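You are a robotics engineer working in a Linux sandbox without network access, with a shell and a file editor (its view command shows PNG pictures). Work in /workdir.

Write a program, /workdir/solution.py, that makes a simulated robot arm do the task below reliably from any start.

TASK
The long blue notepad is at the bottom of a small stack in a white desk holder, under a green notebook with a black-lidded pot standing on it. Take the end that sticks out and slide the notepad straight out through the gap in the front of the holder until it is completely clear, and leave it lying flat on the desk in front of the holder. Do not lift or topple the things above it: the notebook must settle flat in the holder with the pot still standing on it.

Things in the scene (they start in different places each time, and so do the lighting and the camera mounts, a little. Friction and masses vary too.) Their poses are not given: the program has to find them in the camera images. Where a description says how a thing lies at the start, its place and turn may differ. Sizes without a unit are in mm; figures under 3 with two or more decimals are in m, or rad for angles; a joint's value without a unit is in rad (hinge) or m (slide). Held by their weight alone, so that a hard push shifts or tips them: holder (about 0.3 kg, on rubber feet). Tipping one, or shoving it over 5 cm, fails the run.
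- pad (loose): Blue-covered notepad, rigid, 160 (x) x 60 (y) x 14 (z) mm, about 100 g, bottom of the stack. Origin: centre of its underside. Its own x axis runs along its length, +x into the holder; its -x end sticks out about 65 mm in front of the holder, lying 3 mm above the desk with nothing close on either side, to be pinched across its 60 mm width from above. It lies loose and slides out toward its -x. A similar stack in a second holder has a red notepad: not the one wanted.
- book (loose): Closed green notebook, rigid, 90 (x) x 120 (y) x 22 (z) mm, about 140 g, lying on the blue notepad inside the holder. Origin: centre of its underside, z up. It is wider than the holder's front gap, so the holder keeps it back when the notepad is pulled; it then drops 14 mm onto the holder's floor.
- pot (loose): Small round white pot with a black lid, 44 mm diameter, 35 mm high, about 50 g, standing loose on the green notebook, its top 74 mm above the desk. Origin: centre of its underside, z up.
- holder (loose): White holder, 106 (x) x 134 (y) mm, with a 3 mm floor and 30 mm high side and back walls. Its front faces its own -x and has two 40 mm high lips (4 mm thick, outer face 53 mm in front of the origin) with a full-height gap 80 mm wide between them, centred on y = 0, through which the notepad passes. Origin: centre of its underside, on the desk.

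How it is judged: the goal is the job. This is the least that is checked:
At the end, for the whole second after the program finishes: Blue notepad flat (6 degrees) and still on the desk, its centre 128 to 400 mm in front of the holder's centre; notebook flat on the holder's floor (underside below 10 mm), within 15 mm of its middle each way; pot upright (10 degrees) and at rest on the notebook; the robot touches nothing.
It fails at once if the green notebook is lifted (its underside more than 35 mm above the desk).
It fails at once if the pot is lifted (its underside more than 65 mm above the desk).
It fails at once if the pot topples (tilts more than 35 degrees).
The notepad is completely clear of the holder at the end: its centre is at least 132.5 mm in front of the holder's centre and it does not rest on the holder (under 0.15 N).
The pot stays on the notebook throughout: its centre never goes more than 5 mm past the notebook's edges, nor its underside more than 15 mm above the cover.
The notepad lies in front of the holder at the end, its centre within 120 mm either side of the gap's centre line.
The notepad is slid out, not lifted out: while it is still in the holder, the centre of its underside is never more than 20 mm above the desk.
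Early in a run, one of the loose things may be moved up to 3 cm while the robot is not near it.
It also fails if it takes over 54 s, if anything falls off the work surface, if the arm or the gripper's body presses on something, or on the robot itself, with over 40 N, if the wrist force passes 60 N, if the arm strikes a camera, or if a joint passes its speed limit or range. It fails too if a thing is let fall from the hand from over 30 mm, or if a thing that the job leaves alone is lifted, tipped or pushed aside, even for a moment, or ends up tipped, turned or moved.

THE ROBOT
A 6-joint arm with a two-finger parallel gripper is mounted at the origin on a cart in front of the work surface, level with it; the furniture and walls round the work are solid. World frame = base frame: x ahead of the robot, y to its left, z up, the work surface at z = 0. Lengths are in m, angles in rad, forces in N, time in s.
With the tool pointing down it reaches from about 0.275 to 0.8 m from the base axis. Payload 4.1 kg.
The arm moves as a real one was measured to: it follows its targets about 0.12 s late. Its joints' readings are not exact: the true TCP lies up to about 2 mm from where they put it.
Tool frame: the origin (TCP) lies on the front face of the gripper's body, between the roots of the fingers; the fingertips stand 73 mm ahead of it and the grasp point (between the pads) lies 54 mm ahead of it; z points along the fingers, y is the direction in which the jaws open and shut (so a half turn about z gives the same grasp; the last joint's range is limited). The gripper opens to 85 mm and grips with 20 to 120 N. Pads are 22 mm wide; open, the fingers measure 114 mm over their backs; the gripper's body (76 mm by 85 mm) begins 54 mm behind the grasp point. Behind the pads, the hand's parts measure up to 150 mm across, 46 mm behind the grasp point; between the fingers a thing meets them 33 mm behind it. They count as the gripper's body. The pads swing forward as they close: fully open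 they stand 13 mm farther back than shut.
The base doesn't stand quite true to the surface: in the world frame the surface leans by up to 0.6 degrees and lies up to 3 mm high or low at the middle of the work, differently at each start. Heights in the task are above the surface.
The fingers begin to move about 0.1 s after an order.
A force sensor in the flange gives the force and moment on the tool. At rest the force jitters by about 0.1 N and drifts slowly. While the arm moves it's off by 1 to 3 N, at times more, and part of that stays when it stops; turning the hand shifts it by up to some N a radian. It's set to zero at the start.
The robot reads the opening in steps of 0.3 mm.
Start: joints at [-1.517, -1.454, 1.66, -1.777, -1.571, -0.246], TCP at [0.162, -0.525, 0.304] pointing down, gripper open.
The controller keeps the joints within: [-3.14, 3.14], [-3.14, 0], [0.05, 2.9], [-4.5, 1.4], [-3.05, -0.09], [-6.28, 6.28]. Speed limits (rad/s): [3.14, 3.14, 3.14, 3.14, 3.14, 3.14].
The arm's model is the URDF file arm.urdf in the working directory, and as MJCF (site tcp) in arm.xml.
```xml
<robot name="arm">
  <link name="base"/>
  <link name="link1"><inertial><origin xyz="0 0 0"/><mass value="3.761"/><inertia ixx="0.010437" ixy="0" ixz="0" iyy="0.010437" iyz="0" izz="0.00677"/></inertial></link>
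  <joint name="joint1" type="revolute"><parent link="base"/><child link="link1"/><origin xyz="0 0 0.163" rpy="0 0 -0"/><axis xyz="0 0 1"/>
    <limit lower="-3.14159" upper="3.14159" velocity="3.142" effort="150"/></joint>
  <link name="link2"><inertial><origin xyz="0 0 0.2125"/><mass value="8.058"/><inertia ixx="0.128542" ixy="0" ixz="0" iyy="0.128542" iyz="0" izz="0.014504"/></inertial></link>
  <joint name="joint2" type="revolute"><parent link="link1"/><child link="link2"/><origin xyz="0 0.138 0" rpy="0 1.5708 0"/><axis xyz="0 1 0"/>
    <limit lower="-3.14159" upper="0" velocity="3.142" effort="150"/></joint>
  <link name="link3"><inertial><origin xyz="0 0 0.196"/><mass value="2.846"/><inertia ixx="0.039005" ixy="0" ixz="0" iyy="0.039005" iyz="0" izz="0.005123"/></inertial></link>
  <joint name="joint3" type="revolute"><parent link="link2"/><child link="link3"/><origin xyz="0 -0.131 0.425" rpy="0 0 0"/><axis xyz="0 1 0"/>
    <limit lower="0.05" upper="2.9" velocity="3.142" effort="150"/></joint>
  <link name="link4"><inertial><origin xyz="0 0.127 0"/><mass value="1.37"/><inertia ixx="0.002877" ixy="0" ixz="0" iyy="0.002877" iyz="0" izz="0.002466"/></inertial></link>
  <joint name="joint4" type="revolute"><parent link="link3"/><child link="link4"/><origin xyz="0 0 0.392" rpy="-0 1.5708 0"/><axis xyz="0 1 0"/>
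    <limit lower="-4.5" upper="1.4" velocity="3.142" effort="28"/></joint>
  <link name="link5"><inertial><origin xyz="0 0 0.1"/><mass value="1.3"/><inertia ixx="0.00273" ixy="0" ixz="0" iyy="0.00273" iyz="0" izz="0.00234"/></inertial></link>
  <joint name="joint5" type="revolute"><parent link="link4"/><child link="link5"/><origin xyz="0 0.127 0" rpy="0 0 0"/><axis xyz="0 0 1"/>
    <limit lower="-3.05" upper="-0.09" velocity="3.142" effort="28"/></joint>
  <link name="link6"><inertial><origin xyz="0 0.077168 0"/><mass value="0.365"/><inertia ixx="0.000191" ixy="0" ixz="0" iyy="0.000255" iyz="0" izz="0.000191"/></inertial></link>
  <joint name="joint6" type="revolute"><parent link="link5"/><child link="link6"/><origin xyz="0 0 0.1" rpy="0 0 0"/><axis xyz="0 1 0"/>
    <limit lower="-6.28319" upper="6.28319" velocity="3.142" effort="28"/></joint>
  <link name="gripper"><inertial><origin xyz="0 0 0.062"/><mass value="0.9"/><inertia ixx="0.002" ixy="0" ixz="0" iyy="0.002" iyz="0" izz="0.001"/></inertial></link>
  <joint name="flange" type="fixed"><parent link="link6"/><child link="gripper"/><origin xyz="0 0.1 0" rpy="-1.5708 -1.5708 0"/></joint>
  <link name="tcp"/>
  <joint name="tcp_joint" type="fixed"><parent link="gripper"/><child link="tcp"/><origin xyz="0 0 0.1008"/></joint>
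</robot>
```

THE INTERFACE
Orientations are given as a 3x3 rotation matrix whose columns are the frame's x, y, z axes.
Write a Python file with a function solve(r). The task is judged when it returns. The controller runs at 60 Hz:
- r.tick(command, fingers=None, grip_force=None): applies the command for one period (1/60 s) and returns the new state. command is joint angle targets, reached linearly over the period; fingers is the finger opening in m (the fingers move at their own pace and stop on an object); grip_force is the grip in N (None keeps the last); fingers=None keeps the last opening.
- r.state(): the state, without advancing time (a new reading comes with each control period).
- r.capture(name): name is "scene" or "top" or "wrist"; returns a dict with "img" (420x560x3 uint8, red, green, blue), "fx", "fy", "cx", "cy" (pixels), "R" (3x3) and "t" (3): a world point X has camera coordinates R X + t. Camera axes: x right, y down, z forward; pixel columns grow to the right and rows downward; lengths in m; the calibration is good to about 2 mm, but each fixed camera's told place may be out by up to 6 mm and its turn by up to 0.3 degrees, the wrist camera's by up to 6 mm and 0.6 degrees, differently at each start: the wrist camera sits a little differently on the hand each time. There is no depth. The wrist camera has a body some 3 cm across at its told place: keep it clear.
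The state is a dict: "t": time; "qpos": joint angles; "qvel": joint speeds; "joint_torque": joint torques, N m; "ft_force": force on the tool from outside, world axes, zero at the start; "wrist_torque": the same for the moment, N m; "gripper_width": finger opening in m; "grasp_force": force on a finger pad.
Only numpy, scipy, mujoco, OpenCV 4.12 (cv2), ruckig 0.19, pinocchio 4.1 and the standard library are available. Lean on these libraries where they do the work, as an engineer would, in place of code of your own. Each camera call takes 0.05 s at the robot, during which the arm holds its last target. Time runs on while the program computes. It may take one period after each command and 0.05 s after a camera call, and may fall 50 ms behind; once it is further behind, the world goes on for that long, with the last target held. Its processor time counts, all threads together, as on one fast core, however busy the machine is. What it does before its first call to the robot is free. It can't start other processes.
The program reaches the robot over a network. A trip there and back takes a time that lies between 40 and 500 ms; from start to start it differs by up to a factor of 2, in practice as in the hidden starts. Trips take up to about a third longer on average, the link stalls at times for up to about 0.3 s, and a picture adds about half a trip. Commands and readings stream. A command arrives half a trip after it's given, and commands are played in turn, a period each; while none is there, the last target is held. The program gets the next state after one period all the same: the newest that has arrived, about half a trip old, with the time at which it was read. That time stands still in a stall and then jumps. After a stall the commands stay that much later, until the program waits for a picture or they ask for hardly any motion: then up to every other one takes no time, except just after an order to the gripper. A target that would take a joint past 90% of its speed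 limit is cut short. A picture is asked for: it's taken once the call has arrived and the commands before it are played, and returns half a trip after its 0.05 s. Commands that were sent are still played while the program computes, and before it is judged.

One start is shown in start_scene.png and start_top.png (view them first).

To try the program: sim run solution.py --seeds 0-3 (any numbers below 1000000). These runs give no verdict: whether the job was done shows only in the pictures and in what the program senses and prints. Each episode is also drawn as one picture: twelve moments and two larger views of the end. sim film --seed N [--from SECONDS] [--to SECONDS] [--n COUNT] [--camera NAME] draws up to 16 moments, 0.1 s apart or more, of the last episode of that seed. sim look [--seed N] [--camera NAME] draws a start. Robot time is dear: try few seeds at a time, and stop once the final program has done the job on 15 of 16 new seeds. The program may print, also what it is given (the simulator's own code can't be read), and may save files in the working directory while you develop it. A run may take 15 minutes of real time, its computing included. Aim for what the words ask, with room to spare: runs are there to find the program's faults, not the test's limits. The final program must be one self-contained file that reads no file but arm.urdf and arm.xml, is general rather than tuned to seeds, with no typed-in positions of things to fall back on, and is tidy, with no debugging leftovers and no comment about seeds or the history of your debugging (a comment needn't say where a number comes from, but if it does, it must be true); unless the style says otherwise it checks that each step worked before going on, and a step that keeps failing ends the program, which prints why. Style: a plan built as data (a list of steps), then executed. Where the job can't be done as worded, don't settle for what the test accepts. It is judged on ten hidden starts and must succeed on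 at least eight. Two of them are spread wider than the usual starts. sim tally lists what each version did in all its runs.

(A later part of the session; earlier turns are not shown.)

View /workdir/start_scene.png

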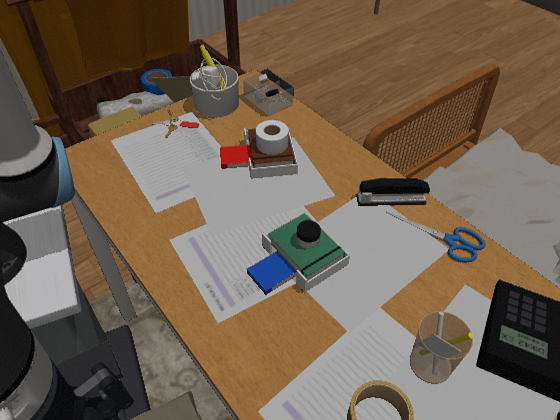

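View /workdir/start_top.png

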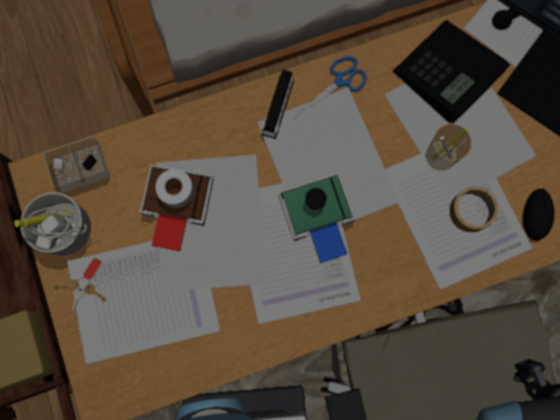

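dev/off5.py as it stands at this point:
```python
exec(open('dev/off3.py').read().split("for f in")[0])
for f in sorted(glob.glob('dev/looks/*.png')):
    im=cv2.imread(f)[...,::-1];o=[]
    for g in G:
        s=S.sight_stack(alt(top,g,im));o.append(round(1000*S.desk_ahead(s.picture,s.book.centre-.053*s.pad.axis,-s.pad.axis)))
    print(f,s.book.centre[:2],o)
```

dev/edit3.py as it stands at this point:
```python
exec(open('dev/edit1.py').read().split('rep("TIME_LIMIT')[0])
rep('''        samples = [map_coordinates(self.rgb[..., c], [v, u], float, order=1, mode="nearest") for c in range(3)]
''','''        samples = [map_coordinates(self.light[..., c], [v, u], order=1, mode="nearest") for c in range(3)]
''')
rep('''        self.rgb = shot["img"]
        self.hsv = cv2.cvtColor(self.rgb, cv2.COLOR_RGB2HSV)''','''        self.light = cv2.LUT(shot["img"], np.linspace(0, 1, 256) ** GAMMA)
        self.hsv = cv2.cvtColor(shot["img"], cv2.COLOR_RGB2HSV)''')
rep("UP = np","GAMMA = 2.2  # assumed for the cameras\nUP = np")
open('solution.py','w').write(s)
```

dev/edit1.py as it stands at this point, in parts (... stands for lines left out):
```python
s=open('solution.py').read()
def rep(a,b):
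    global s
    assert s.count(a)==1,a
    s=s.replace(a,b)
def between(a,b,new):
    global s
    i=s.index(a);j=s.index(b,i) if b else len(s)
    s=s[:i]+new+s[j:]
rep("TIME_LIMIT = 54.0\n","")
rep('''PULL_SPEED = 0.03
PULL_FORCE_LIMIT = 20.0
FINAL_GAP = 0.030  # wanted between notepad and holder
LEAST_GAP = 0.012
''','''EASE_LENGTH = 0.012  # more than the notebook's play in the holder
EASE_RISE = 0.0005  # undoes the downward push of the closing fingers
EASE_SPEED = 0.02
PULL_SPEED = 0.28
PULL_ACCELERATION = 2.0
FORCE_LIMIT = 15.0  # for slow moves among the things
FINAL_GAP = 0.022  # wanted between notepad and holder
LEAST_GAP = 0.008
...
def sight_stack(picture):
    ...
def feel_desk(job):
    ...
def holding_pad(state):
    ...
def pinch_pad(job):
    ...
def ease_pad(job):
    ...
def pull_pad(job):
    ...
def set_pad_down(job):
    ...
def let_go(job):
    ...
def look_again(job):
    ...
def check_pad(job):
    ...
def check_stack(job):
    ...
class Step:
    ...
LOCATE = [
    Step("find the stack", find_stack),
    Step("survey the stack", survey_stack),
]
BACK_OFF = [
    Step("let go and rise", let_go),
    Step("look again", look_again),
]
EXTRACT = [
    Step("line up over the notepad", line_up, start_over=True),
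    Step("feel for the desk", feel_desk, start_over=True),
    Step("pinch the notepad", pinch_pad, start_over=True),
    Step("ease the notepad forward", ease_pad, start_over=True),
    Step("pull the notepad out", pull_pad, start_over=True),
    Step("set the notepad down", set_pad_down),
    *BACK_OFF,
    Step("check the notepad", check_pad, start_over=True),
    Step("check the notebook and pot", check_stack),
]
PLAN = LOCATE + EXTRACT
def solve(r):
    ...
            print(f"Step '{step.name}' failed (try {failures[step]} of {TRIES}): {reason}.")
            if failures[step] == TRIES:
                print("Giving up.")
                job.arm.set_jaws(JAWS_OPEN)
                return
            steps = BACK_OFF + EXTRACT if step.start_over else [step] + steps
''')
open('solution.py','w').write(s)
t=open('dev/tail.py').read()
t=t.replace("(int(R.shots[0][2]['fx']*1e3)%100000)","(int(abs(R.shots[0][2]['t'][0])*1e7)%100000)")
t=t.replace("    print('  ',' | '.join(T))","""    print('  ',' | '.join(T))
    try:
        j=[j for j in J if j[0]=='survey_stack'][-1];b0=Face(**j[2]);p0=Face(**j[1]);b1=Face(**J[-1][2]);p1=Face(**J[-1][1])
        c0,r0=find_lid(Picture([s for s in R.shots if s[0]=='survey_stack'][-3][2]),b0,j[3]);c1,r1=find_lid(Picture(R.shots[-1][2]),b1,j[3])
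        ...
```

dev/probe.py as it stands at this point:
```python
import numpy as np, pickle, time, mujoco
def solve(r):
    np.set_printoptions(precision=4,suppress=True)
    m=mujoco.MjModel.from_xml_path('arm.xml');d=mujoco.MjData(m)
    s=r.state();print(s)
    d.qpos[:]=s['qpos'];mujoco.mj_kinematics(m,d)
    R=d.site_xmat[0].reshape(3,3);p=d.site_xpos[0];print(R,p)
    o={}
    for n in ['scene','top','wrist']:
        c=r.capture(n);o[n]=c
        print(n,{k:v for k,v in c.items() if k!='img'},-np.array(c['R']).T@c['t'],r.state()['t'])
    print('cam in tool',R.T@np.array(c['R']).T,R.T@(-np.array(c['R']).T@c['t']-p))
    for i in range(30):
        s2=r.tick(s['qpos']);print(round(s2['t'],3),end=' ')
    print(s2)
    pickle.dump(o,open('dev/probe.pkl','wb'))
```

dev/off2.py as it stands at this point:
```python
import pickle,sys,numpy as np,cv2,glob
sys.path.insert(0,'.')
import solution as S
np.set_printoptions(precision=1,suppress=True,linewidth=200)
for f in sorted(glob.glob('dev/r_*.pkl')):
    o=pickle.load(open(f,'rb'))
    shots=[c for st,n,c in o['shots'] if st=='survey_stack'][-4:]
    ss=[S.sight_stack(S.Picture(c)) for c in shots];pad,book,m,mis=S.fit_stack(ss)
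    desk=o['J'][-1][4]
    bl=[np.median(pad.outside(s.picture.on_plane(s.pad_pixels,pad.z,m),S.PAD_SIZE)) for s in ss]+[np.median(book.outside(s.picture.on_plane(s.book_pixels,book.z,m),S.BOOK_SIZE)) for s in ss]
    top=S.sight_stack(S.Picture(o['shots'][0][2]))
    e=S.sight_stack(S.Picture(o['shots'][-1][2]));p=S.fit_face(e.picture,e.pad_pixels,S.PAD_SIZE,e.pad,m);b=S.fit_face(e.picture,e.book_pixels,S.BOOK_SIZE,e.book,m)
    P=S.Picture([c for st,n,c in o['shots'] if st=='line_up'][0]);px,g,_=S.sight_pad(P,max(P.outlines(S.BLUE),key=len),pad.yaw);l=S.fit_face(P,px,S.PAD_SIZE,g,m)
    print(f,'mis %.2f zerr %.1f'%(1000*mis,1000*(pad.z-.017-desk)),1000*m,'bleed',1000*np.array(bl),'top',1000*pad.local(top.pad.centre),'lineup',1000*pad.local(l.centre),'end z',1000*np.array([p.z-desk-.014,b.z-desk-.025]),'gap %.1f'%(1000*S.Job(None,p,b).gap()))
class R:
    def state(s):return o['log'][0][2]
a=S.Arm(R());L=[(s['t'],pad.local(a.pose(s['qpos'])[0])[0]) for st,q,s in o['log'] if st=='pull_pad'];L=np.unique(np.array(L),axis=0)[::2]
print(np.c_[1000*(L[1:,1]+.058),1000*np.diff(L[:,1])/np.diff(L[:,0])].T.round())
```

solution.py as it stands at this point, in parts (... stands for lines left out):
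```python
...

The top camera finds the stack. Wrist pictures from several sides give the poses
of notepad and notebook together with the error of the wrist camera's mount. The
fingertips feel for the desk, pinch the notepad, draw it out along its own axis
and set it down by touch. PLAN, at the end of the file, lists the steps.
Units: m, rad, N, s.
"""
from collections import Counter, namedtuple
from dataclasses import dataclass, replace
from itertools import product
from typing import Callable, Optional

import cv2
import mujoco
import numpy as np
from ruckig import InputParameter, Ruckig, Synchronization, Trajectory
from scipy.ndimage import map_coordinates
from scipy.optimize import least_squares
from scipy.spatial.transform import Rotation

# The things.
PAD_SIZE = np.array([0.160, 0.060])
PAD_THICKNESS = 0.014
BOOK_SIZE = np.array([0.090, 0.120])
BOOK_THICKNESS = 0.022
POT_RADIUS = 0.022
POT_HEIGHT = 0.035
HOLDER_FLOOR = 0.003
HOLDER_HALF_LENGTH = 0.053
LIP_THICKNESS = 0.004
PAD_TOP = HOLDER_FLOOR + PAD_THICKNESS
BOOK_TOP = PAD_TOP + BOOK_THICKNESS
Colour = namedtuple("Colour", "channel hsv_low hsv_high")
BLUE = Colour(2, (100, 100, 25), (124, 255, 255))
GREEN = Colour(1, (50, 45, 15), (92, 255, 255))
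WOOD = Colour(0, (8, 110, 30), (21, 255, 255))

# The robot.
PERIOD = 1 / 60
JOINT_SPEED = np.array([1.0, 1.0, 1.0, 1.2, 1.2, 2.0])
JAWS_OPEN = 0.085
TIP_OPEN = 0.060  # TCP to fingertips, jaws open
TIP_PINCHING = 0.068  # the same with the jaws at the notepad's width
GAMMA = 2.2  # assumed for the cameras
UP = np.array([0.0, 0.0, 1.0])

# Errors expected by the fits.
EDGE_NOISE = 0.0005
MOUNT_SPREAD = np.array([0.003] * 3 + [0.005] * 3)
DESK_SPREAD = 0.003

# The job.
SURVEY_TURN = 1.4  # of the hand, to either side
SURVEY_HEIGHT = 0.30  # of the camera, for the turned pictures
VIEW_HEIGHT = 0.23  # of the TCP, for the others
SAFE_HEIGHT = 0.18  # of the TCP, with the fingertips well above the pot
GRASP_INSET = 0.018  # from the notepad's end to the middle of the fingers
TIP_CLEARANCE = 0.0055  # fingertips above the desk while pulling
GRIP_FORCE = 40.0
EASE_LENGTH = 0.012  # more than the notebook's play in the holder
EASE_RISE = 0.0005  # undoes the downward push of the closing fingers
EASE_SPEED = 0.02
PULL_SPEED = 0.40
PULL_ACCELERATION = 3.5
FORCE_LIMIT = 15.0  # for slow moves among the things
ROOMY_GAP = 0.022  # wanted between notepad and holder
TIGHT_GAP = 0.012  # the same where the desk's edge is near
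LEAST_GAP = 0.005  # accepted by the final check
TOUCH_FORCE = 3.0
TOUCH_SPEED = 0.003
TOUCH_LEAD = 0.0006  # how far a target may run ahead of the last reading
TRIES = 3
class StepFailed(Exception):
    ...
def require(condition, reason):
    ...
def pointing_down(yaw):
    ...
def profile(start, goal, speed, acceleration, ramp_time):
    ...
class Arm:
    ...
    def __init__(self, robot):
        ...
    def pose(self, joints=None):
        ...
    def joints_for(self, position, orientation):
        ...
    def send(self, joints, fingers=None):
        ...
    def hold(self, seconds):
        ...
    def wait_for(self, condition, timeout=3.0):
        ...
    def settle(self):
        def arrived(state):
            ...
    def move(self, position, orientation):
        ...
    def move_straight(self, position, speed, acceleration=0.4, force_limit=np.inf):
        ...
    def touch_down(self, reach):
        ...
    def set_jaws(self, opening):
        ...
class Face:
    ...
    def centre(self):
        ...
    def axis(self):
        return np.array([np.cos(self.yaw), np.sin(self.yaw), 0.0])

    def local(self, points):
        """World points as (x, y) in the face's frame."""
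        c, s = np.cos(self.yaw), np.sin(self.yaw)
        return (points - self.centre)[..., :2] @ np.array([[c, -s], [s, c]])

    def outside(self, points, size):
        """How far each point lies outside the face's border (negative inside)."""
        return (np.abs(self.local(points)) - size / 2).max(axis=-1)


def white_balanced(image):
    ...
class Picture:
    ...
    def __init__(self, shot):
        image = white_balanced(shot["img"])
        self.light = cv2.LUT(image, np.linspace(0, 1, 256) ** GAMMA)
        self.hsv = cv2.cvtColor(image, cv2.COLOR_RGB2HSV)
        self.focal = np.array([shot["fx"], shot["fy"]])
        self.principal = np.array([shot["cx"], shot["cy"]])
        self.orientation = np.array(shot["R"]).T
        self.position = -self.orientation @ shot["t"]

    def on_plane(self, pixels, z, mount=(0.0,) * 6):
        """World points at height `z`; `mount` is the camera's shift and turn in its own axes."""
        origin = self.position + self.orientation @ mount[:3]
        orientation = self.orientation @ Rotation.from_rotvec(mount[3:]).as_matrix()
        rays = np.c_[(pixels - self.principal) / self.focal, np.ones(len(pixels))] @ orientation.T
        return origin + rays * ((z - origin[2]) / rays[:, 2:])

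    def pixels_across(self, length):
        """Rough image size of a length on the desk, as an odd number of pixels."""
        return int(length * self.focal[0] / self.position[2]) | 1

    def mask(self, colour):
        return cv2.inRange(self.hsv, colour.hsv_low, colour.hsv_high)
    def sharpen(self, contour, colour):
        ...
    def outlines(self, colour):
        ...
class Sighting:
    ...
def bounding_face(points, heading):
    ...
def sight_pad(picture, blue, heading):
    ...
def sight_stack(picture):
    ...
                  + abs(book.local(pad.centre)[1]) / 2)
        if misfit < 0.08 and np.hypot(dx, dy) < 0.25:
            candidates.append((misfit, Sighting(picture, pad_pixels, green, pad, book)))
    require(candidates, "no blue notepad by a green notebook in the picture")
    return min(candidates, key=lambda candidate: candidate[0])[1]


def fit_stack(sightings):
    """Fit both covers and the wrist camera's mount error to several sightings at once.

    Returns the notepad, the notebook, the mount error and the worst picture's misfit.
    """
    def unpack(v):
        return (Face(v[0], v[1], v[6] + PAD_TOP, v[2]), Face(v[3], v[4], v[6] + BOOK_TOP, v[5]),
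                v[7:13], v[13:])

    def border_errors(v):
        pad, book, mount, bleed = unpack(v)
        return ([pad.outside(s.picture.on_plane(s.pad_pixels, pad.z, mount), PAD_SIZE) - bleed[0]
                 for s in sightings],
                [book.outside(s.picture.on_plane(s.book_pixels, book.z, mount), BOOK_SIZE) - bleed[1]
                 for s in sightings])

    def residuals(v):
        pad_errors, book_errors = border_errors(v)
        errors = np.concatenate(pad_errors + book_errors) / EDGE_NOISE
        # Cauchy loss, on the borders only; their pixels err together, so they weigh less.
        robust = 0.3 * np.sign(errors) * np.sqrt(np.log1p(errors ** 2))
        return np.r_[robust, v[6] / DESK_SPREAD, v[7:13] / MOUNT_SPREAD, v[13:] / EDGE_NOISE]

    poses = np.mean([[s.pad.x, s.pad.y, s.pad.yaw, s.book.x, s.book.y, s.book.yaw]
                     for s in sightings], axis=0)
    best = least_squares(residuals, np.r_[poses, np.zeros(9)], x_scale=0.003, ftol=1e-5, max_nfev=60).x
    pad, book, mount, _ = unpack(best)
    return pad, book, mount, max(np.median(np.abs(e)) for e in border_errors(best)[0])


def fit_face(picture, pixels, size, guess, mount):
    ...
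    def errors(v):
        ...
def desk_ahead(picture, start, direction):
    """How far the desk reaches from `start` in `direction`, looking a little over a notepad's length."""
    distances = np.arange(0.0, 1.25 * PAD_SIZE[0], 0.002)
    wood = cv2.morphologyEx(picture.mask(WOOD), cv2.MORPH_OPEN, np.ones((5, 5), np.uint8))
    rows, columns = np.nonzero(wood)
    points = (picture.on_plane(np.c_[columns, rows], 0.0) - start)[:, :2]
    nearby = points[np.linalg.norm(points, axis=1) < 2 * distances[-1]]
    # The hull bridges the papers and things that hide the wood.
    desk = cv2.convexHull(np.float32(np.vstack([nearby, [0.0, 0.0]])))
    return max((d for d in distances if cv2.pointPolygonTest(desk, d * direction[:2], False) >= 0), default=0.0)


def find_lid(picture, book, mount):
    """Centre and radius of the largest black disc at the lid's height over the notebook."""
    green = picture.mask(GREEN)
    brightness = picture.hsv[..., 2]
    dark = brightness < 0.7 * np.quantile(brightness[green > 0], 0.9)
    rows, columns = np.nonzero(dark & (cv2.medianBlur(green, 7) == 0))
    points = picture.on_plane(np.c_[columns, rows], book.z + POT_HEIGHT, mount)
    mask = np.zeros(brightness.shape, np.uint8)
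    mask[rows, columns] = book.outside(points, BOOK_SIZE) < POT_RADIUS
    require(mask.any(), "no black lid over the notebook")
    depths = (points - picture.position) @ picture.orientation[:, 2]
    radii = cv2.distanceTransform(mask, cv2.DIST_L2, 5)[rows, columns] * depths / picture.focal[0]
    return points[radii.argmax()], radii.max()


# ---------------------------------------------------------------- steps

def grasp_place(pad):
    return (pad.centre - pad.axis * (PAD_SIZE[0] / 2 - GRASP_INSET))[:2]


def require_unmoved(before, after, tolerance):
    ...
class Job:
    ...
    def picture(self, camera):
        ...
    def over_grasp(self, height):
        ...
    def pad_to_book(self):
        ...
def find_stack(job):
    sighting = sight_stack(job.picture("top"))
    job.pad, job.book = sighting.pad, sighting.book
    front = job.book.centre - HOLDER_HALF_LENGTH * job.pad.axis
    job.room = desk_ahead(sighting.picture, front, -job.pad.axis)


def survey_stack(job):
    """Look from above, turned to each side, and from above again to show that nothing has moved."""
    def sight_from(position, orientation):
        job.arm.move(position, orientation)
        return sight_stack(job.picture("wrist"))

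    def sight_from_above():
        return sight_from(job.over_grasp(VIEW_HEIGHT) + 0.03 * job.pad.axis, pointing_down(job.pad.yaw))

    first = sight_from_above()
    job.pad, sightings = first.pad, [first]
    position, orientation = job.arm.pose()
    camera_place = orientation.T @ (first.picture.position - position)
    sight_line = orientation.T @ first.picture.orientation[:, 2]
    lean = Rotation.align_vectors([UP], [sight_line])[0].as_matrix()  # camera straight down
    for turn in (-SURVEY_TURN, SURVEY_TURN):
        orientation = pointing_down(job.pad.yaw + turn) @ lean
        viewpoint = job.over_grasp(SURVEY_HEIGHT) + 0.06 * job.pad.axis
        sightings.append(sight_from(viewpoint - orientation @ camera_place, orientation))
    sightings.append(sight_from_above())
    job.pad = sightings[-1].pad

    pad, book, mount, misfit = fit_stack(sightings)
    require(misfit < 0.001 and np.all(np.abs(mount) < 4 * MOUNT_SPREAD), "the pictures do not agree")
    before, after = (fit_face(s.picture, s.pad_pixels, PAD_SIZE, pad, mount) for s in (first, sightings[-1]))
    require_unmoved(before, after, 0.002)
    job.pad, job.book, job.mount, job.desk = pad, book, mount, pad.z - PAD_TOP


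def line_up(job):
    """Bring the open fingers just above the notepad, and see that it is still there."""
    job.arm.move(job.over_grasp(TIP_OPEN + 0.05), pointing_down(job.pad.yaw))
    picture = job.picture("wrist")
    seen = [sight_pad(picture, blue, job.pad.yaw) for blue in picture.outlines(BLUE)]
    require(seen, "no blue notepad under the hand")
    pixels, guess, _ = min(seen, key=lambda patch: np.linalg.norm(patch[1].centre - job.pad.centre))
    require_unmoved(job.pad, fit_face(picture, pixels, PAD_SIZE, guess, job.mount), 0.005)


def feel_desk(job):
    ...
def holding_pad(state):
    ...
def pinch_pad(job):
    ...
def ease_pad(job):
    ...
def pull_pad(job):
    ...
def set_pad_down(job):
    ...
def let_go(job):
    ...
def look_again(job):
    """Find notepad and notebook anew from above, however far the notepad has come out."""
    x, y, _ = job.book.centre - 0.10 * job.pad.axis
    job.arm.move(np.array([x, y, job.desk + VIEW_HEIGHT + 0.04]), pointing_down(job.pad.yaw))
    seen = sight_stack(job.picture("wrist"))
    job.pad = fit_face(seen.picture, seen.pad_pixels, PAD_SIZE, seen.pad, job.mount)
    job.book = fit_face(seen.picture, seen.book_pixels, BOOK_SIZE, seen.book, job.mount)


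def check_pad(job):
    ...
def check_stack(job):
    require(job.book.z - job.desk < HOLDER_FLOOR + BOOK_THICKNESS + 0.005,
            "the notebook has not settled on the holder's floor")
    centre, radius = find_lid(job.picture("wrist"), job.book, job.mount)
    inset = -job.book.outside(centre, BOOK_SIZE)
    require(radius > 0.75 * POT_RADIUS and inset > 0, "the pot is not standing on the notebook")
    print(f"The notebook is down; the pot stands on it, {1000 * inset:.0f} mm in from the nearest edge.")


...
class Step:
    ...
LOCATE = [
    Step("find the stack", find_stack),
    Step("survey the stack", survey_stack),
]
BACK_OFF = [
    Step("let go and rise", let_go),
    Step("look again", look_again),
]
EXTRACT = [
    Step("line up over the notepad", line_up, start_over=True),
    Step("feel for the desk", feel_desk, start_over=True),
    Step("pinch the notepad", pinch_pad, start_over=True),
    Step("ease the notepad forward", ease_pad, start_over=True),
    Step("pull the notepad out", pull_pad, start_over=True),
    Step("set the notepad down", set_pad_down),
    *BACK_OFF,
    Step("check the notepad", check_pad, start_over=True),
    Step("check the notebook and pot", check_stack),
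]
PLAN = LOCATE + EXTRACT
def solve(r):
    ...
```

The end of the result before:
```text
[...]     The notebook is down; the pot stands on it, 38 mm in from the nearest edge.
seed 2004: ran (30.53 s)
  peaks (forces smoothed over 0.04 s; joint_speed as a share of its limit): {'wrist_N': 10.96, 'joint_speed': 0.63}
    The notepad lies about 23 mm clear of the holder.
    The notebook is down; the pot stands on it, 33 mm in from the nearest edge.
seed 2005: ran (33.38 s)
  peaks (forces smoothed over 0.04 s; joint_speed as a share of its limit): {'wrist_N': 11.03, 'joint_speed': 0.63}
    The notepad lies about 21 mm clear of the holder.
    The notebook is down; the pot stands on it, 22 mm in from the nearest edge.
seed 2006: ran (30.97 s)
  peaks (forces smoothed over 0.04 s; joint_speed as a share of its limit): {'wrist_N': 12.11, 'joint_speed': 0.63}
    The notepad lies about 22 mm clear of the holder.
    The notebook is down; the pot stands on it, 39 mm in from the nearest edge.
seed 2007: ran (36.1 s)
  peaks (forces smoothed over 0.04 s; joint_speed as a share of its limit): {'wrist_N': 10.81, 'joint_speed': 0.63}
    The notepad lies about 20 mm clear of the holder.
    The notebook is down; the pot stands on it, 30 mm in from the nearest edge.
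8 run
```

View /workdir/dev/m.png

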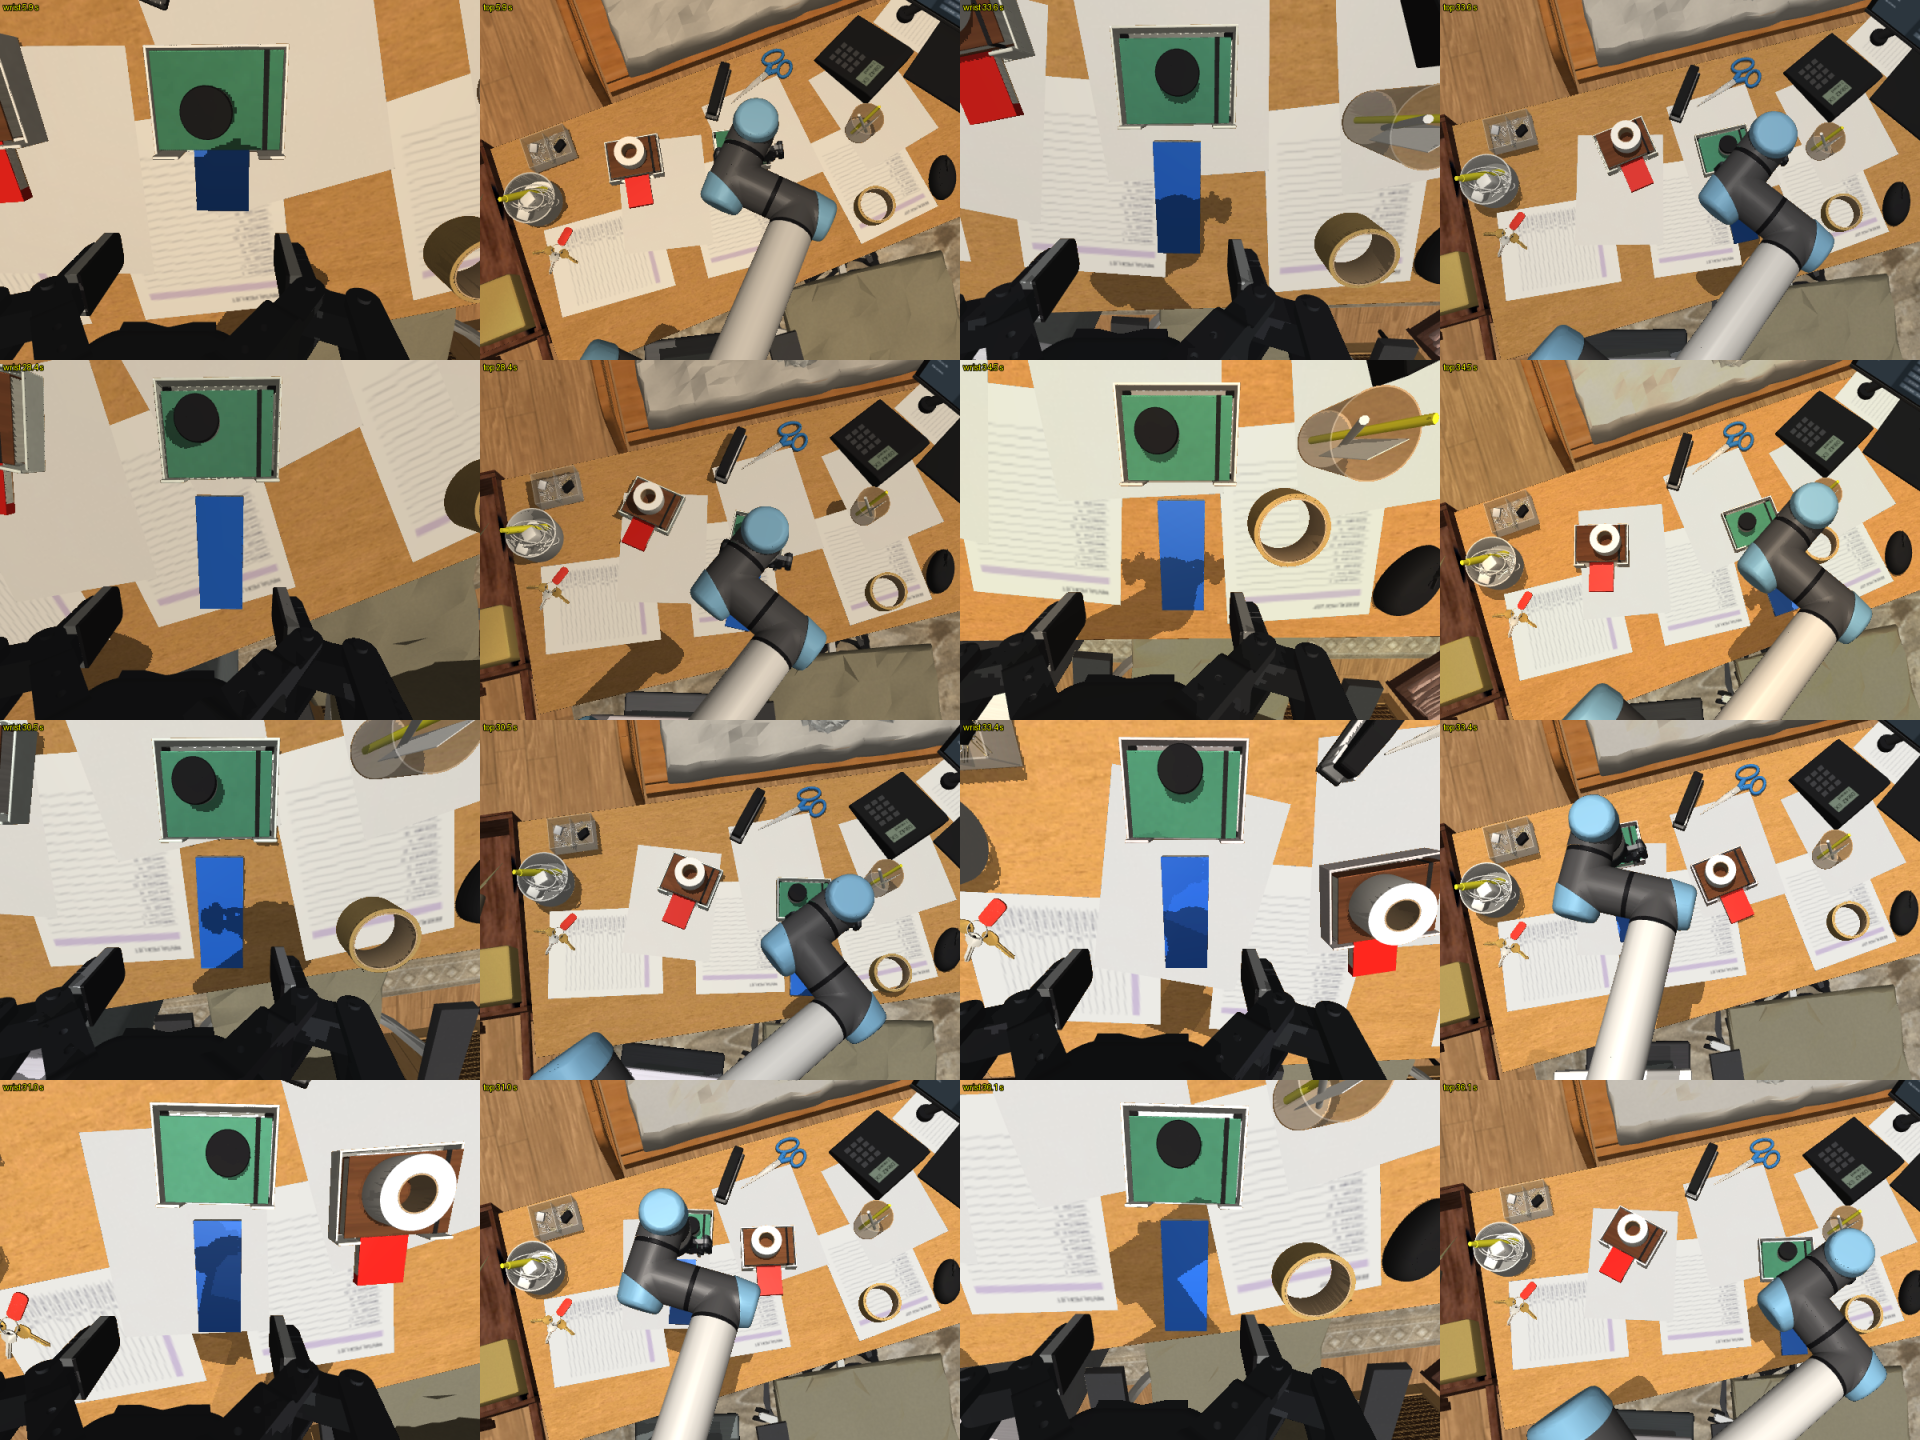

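```bash
cd /workdir; cat solution.py dev/tail.py > dev/dbg.py; sim run dev/dbg.py --seeds 2000 | tee dev/o.txt; mv $(grep -o 'dev/r_.*pkl' dev/o.txt) dev/bad.pkl; cat > dev/off7.py <<'E'
exec(open('dev/off3.py').read().split("for f in")[0])
o=pickle.load(open('dev/bad.pkl','rb'));c=o['shots'][1][2];P=S.Picture(c)
w=S.white_balanced(c['img'])[...,::-1].copy();m=w.copy();m[P.mask(S.BLUE)>0]=(255,0,0);m[P.mask(S.GREEN)>0]=(0,255,0)
print(len(P.outlines(S.BLUE)),len(P.outlines(S.GREEN)),P.hsv[220,260],P.hsv[130,240],P.hsv[80,280])
cv2.imwrite('dev/m.png',np.hstack([c['img'][...,::-1],w,m]))
E
python dev/off7.py
```

View /workdir/dev/m.png

```text
seed 2000: ran (5.92 s)
  peaks (forces smoothed over 0.04 s; joint_speed as a share of its limit): {'wrist_N': 4.09, 'joint_speed': 0.32}
  printed:
    Step 'survey the stack' failed (try 1 of 3): no blue notepad by a green notebook in the picture.
    Step 'survey the stack' failed (try 2 of 3): no blue notepad by a green notebook in the picture.
    Step 'survey the stack' failed (try 3 of 3): no blue notepad by a green notebook in the picture.
    Giving up.
       find_stack 0.4s 0N | survey_stack 3.0s 7N | survey_stack 3.6s 0N | survey_stack 4.2s 0N
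    TypeError("'NoneType' object is not subscriptable")
       dev/r_46487.pkl
seed 2000 drawn, picture: /workdir/pics/film_37_2000.png
1 run
0 1 [113  74  86] [77 67 53] [ 75 106 101]
```

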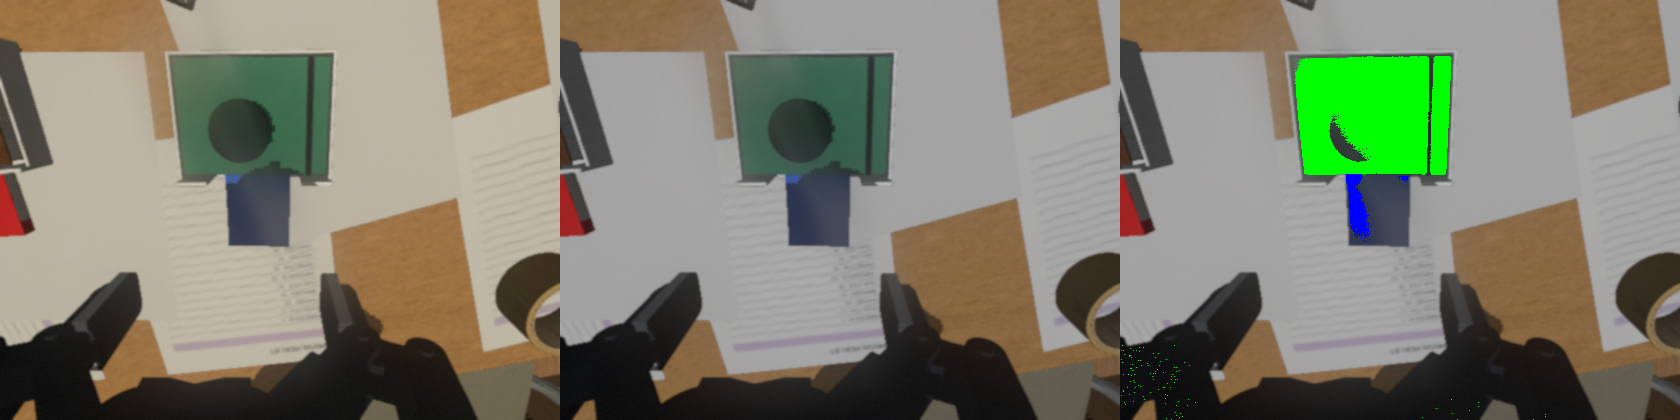

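```bash
cd /workdir; cp solution.py dev/v_mask.py; cat > dev/edit9.py <<'E'
exec(open('dev/edit1.py').read().split('rep("TIME_LIMIT')[0].replace("'solution.py'","'dev/v_mask.py'"))
between('Colour = namedtuple','\n# The robot','''WOOD_HSV = ((8, 110, 30), (21, 255, 255))
# Each colour as a mix of the red, green and blue channels.
BLUE = np.float32([-0.5, -0.5, 1.0])
GREEN = np.float32([-1.0, 2.0, -1.0])
BLACK = np.float32([-1.0, -1.0, -1.0])
''')
rep("import Counter, namedtuple","import Counter")
rep("from itertools import product\n","")
rep("from scipy.ndimage import map_coordinates\n","")
rep("# Errors expected by the fits.\n",'''# Outline matching, and the errors expected by the fits.
CELL = 0.0015
HALF_CONTRAST = 0.015  # a change of colour per cell that scores one half
LEAST_SCORE = 0.2
''')
rep('''    def outside(self''','''    def world(self, local):
        """The inverse of `local`."""
        return self.centre + local @ np.array([self.axis, np.cross(UP, self.axis)])

    def outside(self''')
rep('''        image = white_balanced(shot["img"])
        self.light = cv2.LUT(image, np.linspace(0, 1, 256) ** GAMMA)
        self.hsv = cv2.cvtColor(image, cv2.COLOR_RGB2HSV)
''','''        self.image = white_balanced(shot["img"])
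        self.light = cv2.LUT(self.image, np.linspace(0, 1, 256, dtype=np.float32) ** GAMMA)
        # Each channel's share of the brightness, which shadows hardly change.
        self.shares = np.float32(self.image / (self.image.sum(axis=2, keepdims=True) + 30))
''')
between("    def pixels_across","def fit_stack",'''    def project(self, points):
        seen = (points - self.position) @ self.orientation
        return self.principal + self.focal * seen[..., :2] / seen[..., 2:]

    def sample(self, layer, points):
        """An image layer's values at a 2-D array of world points."""
        return cv2.remap(layer, np.float32(self.project(points)), None, cv2.INTER_LINEAR,
                         borderMode=cv2.BORDER_REPLICATE)


@dataclass(frozen=True)
class Edge:
    """Points on a stretch of a face's border, in its frame, with outward normals and weights."""
    points: np.ndarray
    normals: np.ndarray
    weights: np.ndarray

    @classmethod
    def straight(cls, start, end, normal):
        count = round(np.linalg.norm(np.subtract(end, start)) / 0.0025)
        points = np.linspace(start, end, count + 2)[1:-1]
        return cls(points, np.tile(normal, (count, 1)), np.full(count, 1 / count))

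    def without(self, other):
        """This edge, scoring less where `other` shows too."""
        return Edge(np.r_[self.points, other.points], np.r_[self.normals, other.normals],
                    np.r_[self.weights, -0.7 * other.weights])


def book_edges():
    x, y = BOOK_SIZE / 2
    return ([Edge.straight((s * x, -y), (s * x, y), (s, 0)) for s in (-1, 1)]
            + [Edge.straight((-x, s * y), (x, s * y), (0, s)) for s in (-1, 1)])


def pad_end():
    x, y = PAD_SIZE / 2
    return Edge.straight((-x, -y), (-x, y), (-1, 0))


def pad_sides(start, end):
    """The notepad's sides between two distances from its outer end."""
    x, y = PAD_SIZE / 2
    return [Edge.straight((start - x, s * y), (end - x, s * y), (0, s)) for s in (-1, 1)]


def lid_edges():
    angles = np.linspace(0, 2 * np.pi, 48, endpoint=False)
    normals = np.c_[np.cos(angles), np.sin(angles)]
    return [Edge(POT_RADIUS * normals, normals, np.full(len(angles), 1 / len(angles)))]


def match(picture, colour, edges, guess, reach, turns):
    """Search within `reach` of a guess for where the colour fades across all the edges.

    Edges survive the shadows and lens haze that would defeat a colour threshold.
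    Returns the best pose and its score, from 0 to 1.
    """
    reach = np.ceil(np.divide(reach, CELL)).astype(int)
    cells = [np.rint(edge.points / CELL).astype(int) for edge in edges]
    low, high = np.vstack(cells).min(axis=0), np.vstack(cells).max(axis=0)
    grid = CELL * (np.moveaxis(np.indices(high - low + 2 * reach + 1), 0, -1) + low - reach)
    layer = picture.shares @ colour
    found = []
    for turn in turns:
        face = replace(guess, yaw=guess.yaw + turn)
        slope = np.array(np.gradient(cv2.GaussianBlur(picture.sample(layer, face.world(grid)), (0, 0), 1)))
        fade = -slope / (np.hypot(*slope) + HALF_CONTRAST)
        shifted = np.lib.stride_tricks.sliding_window_view(fade, 2 * reach + 1, axis=(1, 2))
        scores = [np.tensordot(edge.normals.T * edge.weights, shifted[:, i, j], 2)
                  for edge, (i, j) in zip(edges, ((c - low).T for c in cells))]
        score = np.prod(np.clip(scores, 0, None), axis=0)
        x, y, _ = face.world(CELL * (np.unravel_index(score.argmax(), score.shape) - reach))
        found.append((replace(face, x=x, y=y), score.max() ** (1 / len(edges))))
    return max(found, key=lambda pose_and_score: pose_and_score[1])


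def trace(picture, colour, edges, face):
    """The pixels near a face's edges at which the colour fades fastest; hidden parts are left out."""
    points = np.vstack([edge.points for edge in edges])
    normals = np.vstack([edge.normals for edge in edges])
    offsets = np.linspace(-0.0045, 0.0045, 23)
    across = face.world(points[:, None] + offsets[:, None] * normals[:, None])
    fade = -np.gradient(picture.sample(picture.light, across) @ colour, axis=1)
    weights = (fade - 0.3 * fade.max(axis=1, keepdims=True)).clip(1e-9)
    points = points + normals * (weights @ offsets / weights.sum(axis=1))[:, None]
    inner, outer = (picture.sample(picture.shares, across[:, [0, -1]]) @ colour).T
    return picture.project(face.world(points[inner - outer > 0.3 * np.median(inner - outer)]))


@dataclass(frozen=True)
class Sighting:
    """The notepad's and notebook's borders in one picture, with their rough poses."""
    picture: Picture
    pad_pixels: np.ndarray
    book_pixels: np.ndarray
    pad: Face
    book: Face


def sight_pad(picture, book):
    """Rough pose and border pixels of the notepad in front of the notebook, however far out it is."""
    x, y, _ = book.centre - 0.11 * book.axis
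    # The sides stop at the true end; they run on past the edge of a shadow.
    sides = map(Edge.without, pad_sides(0.0, 0.04), pad_sides(-0.025, -0.005))
    pad, score = match(picture, BLUE, [pad_end(), *sides], Face(x, y, PAD_TOP, book.yaw),
                       (0.095, 0.03), np.radians(np.arange(-12, 13, 2)))
    require(score > LEAST_SCORE, "no blue notepad in the picture")
    shown = pad.local(book.centre)[0] + (PAD_SIZE[0] - BOOK_SIZE[0]) / 2
    length = np.clip(shown - 0.012, 0.04, PAD_SIZE[0])
    return pad, trace(picture, BLUE, [pad_end(), *pad_sides(0.0, length)], pad)


def sight_stack(picture, book_guess):
    """Find the notebook near where it is expected, and the notepad in front of it."""
    book, score = match(picture, GREEN, book_edges(), book_guess, (0.05, 0.05),
                        np.radians(np.arange(-20, 21, 2.5)))
    require(score > LEAST_SCORE, "no green notebook in the picture")
    pad, pad_pixels = sight_pad(picture, book)
    return Sighting(picture, pad_pixels, trace(picture, GREEN, book_edges(), book), pad, book)


def search_stack(picture):
    """Try the greenest spots of a picture for the notebook; its front is the side nearer the robot."""
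    size = round(BOOK_SIZE[0] * picture.focal[0] / picture.position[2])
    green = picture.shares @ GREEN
    spots = cv2.blur(green, (size, size)) - cv2.blur(green, (2 * size, 2 * size))
    found = []
    for _ in range(4):
        spot = cv2.minMaxLoc(spots)[3]
        cv2.circle(spots, spot, size, float(spots.min()), cv2.FILLED)
        x, y, z = picture.on_plane(np.array([spot]), BOOK_TOP)[0]
        found.append(match(picture, GREEN, book_edges(), Face(x, y, z, 0.0), (0.04, 0.04),
                           np.radians(np.arange(-90, 90, 6))))
    return sight_stack(picture, max(found, key=lambda pose_and_score: pose_and_score[1])[0])


''')
between("def find_lid","# ---------------------------------------------------------------- steps","")
rep("    wood = cv2.morphologyEx(picture.mask(WOOD),","    wood = cv2.inRange(cv2.cvtColor(picture.image, cv2.COLOR_RGB2HSV), *WOOD_HSV)\n    wood = cv2.morphologyEx(wood,")
rep('sight_stack(job.picture("top"))','search_stack(job.picture("top"))')
rep('return sight_stack(job.picture("wrist"))','return sight_stack(job.picture("wrist"), job.book)')
rep("job.pad, sightings = first.pad, [first]","job.pad, job.book, sightings = first.pad, first.book, [first]")
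rep("job.pad = sightings[-1].pad","job.pad, job.book = sightings[-1].pad, sightings[-1].book")
between("    seen = [sight_pad(","    require_unmoved(job.pad","    guess, pixels = sight_pad(picture, job.book)\n")
rep('''    seen = sight_stack(job.picture("wrist"))
''','''    half_down = replace(job.book, z=job.desk + BOOK_TOP - PAD_THICKNESS / 2)
    seen = sight_stack(job.picture("wrist"), half_down)
''')
between("    centre, radius = find_lid","    print(f\"The notebook is down",'''    lid, score = match(job.picture("wrist"), BLACK, lid_edges(), replace(job.book, z=job.book.z + POT_HEIGHT),
                       BOOK_SIZE / 2 + POT_RADIUS, [0.0])
    inset = -job.book.outside(lid.centre, BOOK_SIZE)
    require(score > LEAST_SCORE and inset > 0, "the pot's lid is not seen level over the notebook")
''')
rep('''match(job.picture("wrist"), BLACK''','''match(picture, BLACK''')
rep("    lid, score =","    picture = job.picture(\"wrist\")\n    lid, score =")
rep("    inset = -job.book.outside(lid.centre,","    centre = picture.on_plane(picture.project(lid.centre[None]), lid.z, job.mount)[0]\n    inset = -job.book.outside(centre,")
open('solution.py','w').write(s)
E
python dev/edit9.py; cat > dev/off8.py <<'E'
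import os;os.environ['OMP_NUM_THREADS']=os.environ['OPENBLAS_NUM_THREADS']='1'
import pickle,sys,numpy as np,cv2,glob,time
from multiprocessing import Pool
sys.path.insert(0,'.')
import solution as S
cv2.setNumThreads(1)
np.set_printoptions(precision=2,suppress=True,linewidth=220)
G=[(1,1,1),(.5,.5,.5),(1.4,1.4,1.4),(1.15,1,.8),(.85,1,1.18),(.92,1.05,.92)]
SC=[];_m=S.match
def mm(p,c,*a):
    o=_m(p,c,*a);SC.append((0 if c is S.BLUE else 1 if c is S.GREEN else 2,o[1]));return o
S.match=mm
def alt(c,k,at=None):
    rng=np.random.default_rng(k+int(c['fx']));i=np.float32(c['img'])
    if k:
        u,v=(at if at is not None else np.array([280,170]))+rng.uniform(-70,70,2);Y,X=np.indices(i.shape[:2])
        a=(rng.uniform(.35,.65)*np.exp(-((X-u)**2+(Y-v)**2)/2/rng.uniform(50,130)**2))[...,None]
        B=cv2.resize(cv2.GaussianBlur(cv2.resize(i,(70,52),interpolation=cv2.INTER_AREA),(0,0),rng.uniform(2,5)),(560,420))*1.1
        i=((1-a)*i+a*B)*G[k%6]+rng.normal(0,1.5,i.shape)
    return S.Picture({**c,'img':np.uint8(i.clip(0,255))})
top=pickle.load(open('dev/probe.pkl','rb'))['top']
def look(f):
    c={**top,'img':cv2.imread(f)[...,::-1]};P=alt(c,0);t=time.process_time();s0=S.search_stack(P);t=time.process_time()-t;E=[]
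    for k in range(1,7):
        try:
            s=S.search_stack(alt(c,k+6*len(f)+ord(f[-5])*6,P.project(s0.pad.centre)));E.append([1000*np.linalg.norm(S.grasp_place(s.pad)-S.grasp_place(s0.pad)),57*abs(s.pad.yaw-s0.pad.yaw),-SC[-1][1],-SC[-2][1],t,abs(1000*s0.pad.local(s0.book.centre)[0]-38)])
        except S.StepFailed as e:print(f,k,e)
    return np.max(E,0)
def run(f):
    o=pickle.load(open(f,'rb'));E=[];j=[j for j in o['J'] if j[0]=='survey_stack'][-1];ref=S.Face(**j[1]);desk=o['J'][-1][4]
    b0=S.search_stack(alt(o['shots'][0][2],0)).book
    for k in range(13):
        k=k and k+12*ord(f[-5])
        try:
            SC.clear();t=time.process_time()
            ss=[S.sight_stack(alt(c,k),b0) for st,n,c in o['shots'] if st=='survey_stack'];t=(time.process_time()-t)/len(ss);p,b,m,mis=S.fit_stack(ss)
            u,v=[S.grasp_place(S.fit_face(s.picture,s.pad_pixels,S.PAD_SIZE,p,m)) for s in(ss[0],ss[-1])]
            P=alt([c for st,n,c in o['shots'] if st=='line_up'][0],k);gs,px=S.sight_pad(P,b);l=S.grasp_place(S.fit_face(P,px,S.PAD_SIZE,gs,m))
            P=alt(o['shots'][-1][2],k);e=S.sight_stack(P,S.replace(b,z=desk+.032));p1=S.fit_face(P,e.pad_pixels,S.PAD_SIZE,e.pad,m);b1=S.fit_face(P,e.book_pixels,S.BOOK_SIZE,e.book,m)
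            lid,_=S.match(P,S.BLACK,S.lid_edges(),S.replace(b1,z=b1.z+.035),S.BOOK_SIZE/2+.022,[0.])
            gap=S.Job(None,p1,b1).pad_to_book()-.049
            if not k:g0=gap;l0=lid
            n=lambda v:1000*np.linalg.norm(v)
            E.append([n(S.grasp_place(p)-S.grasp_place(ref)),57*abs(p.yaw-ref.yaw),n(p.z-.017-desk),1000*mis,n(u-v),n(l-S.grasp_place(p)),n(gap-g0),1000*(b1.z-desk-.025),n(lid.centre[:2]-l0.centre[:2])]+[-min(s for c,s in SC if c==i) for i in range(3)]+[t])
        except S.StepFailed as e:print(f,k,e)
    return f,np.array(E[0]),np.max(E,0),round(1000*g0)
if __name__=='__main__':
  with Pool(4) as P:
    print('top: pos yaw -blue -green cpu',np.max(P.map(look,sorted(glob.glob('dev/looks/*.png'))),0))
    print('pos yaw z misfit unmoved lineup gap bookz lid -blue -green -black cpu')
    for r in P.map(run,sorted(glob.glob('dev/r_*.pkl'))):print(*r)
  o=pickle.load(open('dev/bad.pkl','rb'));s=S.search_stack(S.Picture(o['shots'][0][2]));print(s.pad,S.sight_stack(S.Picture(o['shots'][1][2]),s.book).pad,SC[-2:],sep='\n')
E
python dev/off8.py
```

```text
top: pos yaw -blue -green cpu [ 1.88  3.98 -0.54 -0.43  0.44  6.07]
pos yaw z misfit unmoved lineup gap bookz lid -blue -green -black cpu
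dev/r_34915.pkl [ 0.11  0.03  1.15  0.22  0.22  0.5   0.   -1.04  0.   -0.81 -0.77 -0.69  0.09] [ 0.54  0.26  1.15  0.42  0.68 82.46  0.87  0.44  1.47 -0.62 -0.63 -0.47  0.13] 20
dev/r_37457.pkl [ 0.03  0.    1.54  0.16  0.23  0.37  0.   -0.35  0.   -0.84 -0.79 -0.78  0.09] [ 0.28  0.14  1.76  0.35  0.73  0.63  1.63  0.73  1.84 -0.69 -0.68 -0.61  0.13] 20
dev/r_44212.pkl [ 0.19  0.04  0.51  0.19  0.51  0.54  0.    1.74  0.   -0.74 -0.75 -0.73  0.1 ] [ 0.72  0.3   2.38  0.58  1.49  2.51  8.3   4.99  1.45 -0.54 -0.63 -0.4   0.13] 22
dev/r_45008.pkl [ 0.07  0.09  0.62  0.2   0.29  0.49  0.    0.38  0.   -0.83 -0.76 -0.72  0.09] [ 0.45  0.1   0.62  0.27  0.79  1.64  0.88  4.3   1.33 -0.72 -0.61 -0.46  0.13] 22
dev/r_58024.pkl [ 0.8   0.05  0.94  0.26  0.45  0.84  0.   -1.23  0.   -0.77 -0.79 -0.74  0.11] [ 0.91  0.19  1.27  0.76  1.45  1.91  5.19  2.34  1.77 -0.59 -0.67 -0.52  0.15] 20
dev/r_58475.pkl [ 0.17  0.21  0.03  0.1   0.26  0.48  0.    0.65  0.   -0.88 -0.68 -0.61  0.1 ] [ 0.57  0.36  0.25  0.21  0.68  1.55  1.48  5.26  0.75 -0.75 -0.54 -0.4   0.13] 21
dev/r_60197.pkl [ 0.13  0.06  0.53  0.14  0.33  0.78  0.    0.82  0.   -0.85 -0.68 -0.66  0.1 ] [ 0.26  0.17  1.31  0.54  0.9   1.65  1.93  4.46  1.19 -0.64 -0.58 -0.57  0.13] 32
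dev/r_63375.pkl [ 0.13  0.    0.49  0.17  0.21  0.48  0.    0.45  0.   -0.79 -0.78 -0.77  0.11] [ 0.45  0.15  0.49  0.4   0.91  1.92  3.31  2.19  1.5  -0.57 -0.63 -0.56  0.13] 22
dev/r_80880.pkl [ 0.05  0.02  1.46  0.17  0.54  0.22  0.   -0.69  0.   -0.78 -0.65 -0.72  0.11] [ 0.48  0.19  1.46  0.52  1.12  0.8   3.41  1.89  1.   -0.57 -0.52 -0.49  0.15] 21
Face(x=np.float64(0.6026579042783123), y=np.float64(-0.19803243816168217), z=0.017, yaw=np.float64(-0.03490658503988659))
Face(x=np.float64(0.6012102535233662), y=np.float64(-0.2010333519211535), z=0.017, yaw=np.float64(-0.03490658503988659))
[(1, np.float64(0.7447418253477177)), (0, np.float64(0.623739461231379))]
```

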